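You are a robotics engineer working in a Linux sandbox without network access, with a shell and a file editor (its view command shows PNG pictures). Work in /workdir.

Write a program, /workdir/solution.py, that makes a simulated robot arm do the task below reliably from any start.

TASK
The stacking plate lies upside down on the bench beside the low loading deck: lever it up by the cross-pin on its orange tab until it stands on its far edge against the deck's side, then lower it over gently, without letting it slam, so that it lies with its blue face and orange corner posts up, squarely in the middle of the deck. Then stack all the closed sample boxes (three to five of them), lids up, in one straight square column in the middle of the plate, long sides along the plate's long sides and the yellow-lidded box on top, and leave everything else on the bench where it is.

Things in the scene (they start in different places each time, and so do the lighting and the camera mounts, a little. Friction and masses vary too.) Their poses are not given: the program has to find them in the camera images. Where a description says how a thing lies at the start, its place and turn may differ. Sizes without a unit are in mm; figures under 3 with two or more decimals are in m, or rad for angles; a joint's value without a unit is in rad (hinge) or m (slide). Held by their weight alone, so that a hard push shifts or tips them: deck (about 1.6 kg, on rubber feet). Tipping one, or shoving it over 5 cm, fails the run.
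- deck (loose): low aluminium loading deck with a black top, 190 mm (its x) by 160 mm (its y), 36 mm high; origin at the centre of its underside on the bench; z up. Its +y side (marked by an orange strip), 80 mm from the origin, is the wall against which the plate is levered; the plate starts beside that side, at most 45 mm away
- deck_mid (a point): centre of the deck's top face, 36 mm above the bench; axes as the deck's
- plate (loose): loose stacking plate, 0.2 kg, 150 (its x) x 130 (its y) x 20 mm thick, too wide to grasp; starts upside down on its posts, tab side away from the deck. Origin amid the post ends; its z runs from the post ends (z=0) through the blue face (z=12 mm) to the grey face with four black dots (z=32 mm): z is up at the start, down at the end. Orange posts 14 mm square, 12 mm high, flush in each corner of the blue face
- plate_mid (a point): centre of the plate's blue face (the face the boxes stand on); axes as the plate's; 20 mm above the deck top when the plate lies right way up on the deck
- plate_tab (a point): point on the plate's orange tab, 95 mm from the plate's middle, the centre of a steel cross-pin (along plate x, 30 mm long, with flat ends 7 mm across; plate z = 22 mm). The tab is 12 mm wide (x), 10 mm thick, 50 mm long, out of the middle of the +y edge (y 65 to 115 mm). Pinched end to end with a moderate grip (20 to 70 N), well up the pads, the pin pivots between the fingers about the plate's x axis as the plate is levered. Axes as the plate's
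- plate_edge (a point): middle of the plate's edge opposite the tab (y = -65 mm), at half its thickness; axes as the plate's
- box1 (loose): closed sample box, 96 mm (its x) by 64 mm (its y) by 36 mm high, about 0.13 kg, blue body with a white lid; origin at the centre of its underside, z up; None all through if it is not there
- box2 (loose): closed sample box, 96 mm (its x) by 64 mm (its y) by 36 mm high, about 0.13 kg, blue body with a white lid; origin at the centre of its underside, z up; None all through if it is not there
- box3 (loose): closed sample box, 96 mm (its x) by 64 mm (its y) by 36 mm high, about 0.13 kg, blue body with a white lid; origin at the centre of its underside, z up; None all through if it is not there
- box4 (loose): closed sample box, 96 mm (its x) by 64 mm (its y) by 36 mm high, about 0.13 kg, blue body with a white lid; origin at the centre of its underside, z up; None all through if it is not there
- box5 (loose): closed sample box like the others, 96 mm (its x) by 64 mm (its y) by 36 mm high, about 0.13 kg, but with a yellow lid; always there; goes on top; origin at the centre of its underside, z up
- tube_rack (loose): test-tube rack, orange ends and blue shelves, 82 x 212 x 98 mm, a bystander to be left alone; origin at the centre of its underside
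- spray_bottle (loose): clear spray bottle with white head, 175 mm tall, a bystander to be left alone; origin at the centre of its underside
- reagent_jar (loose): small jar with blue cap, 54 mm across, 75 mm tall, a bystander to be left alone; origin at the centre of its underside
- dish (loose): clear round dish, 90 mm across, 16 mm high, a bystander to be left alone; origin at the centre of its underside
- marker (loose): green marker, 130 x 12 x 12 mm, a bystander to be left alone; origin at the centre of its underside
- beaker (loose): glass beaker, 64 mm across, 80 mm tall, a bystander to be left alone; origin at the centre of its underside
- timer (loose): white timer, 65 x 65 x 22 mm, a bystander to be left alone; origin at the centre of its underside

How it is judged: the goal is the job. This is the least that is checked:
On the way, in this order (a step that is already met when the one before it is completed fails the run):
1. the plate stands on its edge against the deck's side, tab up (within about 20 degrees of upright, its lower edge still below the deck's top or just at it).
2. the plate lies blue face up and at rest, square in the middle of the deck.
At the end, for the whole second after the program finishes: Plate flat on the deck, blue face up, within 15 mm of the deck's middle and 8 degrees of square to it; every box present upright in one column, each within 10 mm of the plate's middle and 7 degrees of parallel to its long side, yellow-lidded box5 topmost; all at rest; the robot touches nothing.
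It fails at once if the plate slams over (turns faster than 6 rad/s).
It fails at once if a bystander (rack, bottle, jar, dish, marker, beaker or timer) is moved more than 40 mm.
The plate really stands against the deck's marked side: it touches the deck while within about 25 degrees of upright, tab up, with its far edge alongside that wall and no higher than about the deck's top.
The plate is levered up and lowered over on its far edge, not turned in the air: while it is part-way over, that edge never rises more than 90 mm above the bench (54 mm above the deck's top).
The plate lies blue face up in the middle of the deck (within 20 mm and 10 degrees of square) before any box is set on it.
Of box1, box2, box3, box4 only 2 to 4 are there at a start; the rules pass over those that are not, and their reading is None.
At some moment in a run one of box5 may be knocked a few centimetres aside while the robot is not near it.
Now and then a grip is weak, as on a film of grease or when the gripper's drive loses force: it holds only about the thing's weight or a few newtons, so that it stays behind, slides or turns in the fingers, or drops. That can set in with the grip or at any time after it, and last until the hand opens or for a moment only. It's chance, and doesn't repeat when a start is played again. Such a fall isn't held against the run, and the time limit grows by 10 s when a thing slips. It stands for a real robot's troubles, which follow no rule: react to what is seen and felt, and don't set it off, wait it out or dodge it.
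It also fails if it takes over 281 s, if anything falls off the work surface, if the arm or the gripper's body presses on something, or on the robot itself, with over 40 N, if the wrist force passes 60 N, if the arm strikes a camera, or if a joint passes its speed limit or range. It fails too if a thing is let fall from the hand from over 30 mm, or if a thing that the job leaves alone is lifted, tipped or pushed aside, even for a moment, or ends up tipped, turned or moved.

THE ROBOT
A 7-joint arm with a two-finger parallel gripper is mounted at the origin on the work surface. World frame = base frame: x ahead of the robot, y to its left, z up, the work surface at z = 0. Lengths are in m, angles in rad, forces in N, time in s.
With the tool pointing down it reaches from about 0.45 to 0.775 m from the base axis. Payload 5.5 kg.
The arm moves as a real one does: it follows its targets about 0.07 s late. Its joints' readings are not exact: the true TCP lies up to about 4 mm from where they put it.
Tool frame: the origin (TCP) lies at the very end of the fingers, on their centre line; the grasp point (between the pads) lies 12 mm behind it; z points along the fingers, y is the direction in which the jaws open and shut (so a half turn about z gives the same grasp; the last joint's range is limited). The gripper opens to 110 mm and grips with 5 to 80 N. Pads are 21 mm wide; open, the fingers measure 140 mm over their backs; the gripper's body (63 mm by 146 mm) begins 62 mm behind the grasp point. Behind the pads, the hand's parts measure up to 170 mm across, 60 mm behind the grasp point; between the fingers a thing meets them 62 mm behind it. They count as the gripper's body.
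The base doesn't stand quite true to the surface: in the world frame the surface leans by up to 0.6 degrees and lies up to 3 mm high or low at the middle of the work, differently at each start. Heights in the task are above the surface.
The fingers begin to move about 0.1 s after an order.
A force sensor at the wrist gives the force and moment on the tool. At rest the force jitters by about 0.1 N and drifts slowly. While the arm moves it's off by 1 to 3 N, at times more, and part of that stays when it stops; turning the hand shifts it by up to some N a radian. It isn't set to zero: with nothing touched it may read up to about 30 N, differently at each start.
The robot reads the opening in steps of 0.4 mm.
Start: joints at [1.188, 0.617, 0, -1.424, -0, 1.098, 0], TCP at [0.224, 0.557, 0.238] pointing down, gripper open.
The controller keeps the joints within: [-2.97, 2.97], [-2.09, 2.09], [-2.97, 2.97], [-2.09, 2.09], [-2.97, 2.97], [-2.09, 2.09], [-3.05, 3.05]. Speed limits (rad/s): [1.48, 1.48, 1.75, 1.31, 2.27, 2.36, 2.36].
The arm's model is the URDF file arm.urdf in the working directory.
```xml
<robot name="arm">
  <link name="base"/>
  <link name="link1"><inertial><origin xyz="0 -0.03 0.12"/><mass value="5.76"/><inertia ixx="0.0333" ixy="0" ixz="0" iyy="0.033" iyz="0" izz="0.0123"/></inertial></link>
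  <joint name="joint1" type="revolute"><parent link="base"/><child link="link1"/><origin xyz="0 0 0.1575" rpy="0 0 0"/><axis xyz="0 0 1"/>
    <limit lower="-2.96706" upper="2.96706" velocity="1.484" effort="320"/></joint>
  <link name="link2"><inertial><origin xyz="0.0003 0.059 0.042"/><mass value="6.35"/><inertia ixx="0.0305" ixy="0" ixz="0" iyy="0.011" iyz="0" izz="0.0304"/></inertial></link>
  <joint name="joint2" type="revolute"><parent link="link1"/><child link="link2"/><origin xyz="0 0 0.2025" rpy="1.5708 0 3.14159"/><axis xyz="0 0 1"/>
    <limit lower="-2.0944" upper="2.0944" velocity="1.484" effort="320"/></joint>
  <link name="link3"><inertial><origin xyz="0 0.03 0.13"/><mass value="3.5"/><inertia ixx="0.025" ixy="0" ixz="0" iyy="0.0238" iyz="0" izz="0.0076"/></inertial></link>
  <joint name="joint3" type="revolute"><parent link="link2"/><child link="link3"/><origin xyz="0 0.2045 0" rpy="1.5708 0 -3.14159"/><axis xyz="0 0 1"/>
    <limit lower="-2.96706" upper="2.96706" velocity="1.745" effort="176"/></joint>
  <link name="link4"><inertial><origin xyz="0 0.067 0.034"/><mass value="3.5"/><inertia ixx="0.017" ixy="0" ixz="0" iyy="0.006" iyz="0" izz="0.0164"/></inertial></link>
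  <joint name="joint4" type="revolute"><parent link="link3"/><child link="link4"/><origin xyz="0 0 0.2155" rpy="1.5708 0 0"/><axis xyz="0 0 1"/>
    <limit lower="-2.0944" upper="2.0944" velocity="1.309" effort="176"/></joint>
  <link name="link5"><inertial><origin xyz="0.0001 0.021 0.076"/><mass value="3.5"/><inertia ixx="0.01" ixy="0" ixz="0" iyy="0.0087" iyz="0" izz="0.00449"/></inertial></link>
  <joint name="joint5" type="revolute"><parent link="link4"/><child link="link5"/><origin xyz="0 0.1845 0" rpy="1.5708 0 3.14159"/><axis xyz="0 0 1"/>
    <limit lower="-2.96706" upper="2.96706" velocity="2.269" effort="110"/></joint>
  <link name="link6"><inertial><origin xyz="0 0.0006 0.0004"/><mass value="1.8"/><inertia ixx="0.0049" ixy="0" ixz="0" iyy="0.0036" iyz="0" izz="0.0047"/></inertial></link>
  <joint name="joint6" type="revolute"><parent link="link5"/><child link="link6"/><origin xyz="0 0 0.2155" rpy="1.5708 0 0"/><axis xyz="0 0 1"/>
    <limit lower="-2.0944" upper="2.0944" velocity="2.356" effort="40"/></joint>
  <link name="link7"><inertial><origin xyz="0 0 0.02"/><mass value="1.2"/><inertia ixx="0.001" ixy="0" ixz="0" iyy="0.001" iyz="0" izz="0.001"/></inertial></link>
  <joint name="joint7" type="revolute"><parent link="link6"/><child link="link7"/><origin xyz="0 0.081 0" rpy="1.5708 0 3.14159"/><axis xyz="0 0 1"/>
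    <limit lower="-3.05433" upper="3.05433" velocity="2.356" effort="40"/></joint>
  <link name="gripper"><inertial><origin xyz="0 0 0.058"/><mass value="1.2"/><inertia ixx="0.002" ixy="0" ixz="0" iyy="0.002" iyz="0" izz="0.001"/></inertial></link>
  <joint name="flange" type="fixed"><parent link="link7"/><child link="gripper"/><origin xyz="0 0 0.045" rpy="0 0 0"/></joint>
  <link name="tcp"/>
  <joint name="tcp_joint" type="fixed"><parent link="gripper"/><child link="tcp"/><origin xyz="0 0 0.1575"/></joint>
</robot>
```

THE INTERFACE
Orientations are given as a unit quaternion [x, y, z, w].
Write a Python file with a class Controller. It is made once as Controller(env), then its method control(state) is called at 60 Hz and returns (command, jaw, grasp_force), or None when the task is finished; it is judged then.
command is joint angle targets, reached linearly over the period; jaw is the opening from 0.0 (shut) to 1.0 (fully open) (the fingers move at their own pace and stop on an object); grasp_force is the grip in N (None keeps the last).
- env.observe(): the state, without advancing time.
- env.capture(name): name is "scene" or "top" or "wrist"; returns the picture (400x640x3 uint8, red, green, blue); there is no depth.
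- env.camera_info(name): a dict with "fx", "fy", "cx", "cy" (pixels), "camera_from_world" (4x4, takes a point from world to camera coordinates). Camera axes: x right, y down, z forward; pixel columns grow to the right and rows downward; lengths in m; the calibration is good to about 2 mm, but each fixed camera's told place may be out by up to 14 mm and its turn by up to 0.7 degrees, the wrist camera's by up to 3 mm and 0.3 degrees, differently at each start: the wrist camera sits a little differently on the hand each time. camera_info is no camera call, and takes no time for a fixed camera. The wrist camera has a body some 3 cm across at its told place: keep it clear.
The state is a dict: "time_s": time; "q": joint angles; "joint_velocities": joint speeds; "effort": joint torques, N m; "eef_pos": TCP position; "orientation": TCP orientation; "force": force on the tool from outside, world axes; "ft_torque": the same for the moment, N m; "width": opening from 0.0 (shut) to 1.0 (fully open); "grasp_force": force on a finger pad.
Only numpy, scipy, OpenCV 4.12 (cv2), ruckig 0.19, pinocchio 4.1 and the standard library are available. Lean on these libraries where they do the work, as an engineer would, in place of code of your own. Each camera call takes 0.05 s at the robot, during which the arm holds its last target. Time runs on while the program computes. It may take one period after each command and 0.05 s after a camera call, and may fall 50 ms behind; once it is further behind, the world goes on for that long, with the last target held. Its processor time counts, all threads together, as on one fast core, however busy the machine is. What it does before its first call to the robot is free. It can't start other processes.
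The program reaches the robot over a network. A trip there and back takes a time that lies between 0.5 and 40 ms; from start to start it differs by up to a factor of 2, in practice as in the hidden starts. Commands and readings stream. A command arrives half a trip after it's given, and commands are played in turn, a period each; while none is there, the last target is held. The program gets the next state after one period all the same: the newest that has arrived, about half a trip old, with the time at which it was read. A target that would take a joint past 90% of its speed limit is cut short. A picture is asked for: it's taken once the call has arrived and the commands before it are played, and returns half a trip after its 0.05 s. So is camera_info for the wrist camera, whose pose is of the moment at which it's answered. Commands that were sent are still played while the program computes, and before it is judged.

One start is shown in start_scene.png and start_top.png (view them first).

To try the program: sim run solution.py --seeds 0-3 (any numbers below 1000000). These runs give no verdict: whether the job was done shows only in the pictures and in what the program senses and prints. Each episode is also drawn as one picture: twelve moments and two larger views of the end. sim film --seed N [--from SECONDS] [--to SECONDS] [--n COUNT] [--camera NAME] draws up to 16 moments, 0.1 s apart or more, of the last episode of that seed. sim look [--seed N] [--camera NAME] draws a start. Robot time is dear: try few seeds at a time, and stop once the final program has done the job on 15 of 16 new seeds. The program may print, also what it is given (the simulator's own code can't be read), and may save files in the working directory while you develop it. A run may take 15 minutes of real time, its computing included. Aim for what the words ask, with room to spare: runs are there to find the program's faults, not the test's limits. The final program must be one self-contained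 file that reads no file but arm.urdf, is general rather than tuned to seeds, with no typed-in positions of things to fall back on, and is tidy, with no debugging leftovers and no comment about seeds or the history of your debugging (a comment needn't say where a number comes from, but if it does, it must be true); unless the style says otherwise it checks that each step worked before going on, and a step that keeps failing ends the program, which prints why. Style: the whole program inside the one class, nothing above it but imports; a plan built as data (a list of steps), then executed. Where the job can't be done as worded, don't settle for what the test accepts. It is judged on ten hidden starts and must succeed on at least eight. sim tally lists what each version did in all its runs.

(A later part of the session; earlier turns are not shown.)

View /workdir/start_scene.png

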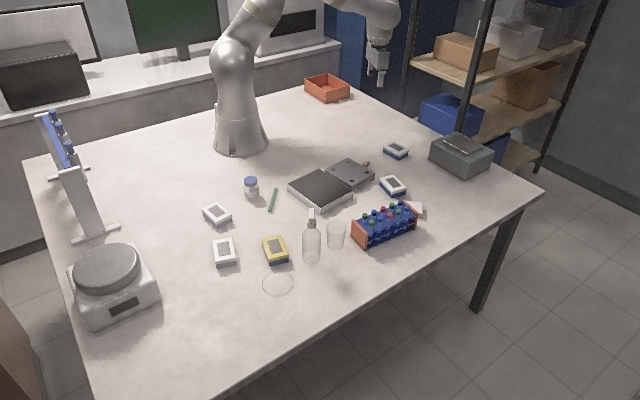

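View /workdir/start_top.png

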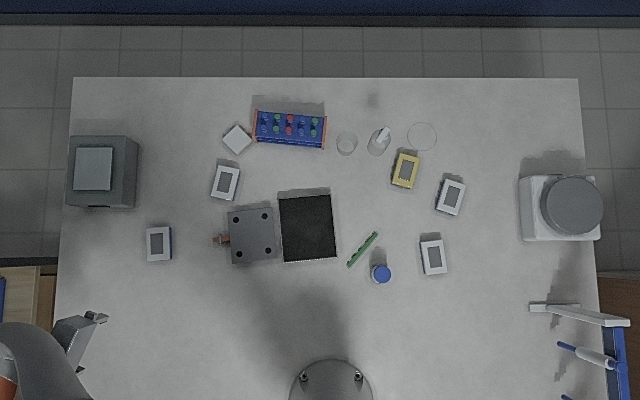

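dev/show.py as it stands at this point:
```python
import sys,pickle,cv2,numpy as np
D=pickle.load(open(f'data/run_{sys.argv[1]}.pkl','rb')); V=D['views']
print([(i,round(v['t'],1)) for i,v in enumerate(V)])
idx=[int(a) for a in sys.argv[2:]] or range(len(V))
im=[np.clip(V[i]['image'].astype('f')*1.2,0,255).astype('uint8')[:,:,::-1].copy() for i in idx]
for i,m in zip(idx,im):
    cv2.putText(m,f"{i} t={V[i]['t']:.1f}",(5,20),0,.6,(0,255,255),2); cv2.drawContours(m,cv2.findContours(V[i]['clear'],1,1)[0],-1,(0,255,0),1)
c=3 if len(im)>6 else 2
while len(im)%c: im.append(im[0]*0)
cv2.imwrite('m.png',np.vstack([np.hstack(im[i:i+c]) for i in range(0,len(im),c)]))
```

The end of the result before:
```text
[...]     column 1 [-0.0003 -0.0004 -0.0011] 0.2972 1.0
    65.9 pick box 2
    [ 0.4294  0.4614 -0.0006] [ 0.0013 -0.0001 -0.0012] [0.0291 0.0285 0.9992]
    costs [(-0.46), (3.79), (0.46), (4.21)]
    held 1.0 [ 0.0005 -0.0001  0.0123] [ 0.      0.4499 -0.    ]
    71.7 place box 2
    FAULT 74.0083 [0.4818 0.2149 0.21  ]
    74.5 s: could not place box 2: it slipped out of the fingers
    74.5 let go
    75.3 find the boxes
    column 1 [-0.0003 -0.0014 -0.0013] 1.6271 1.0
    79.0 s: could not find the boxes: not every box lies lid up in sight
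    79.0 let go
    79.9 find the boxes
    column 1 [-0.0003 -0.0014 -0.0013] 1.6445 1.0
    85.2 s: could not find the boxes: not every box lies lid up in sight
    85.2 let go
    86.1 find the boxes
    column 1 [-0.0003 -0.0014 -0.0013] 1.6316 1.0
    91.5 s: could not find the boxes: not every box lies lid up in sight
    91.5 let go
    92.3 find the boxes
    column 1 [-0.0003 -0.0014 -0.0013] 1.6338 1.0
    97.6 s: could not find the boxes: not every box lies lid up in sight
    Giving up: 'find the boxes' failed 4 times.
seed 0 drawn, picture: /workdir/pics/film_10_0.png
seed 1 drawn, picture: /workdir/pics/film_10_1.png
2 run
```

```bash
cd /workdir; sim film --seed 1 --from 73.9 --to 75.4 --n 16 --camera scene; sim film --seed 0 --from 87 --to 88.5 --n 16 --camera scene; python dev/show.py 3492 7 8 9 10 19 20
```

View /workdir/m.png

View /workdir/pics/film_10_1.png

```text
picture: /workdir/pics/part_1_1.png
picture: /workdir/pics/part_2_0.png
[(0, 0.0), (1, 1.4), (2, 3.5), (3, 5.2), (4, 6.9), (5, 8.1), (6, 17.7), (7, 25.4), (8, 27.6), (9, 37.8), (10, 40.0), (11, 52.6), (12, 54.6), (13, 58.2), (14, 62.5), (15, 65.9), (16, 68.2), (17, 71.7), (18, 76.3), (19, 79.0), (20, 82.6), (21, 85.2), (22, 88.8), (23, 91.5), (24, 95.0), (25, 97.6)]
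```

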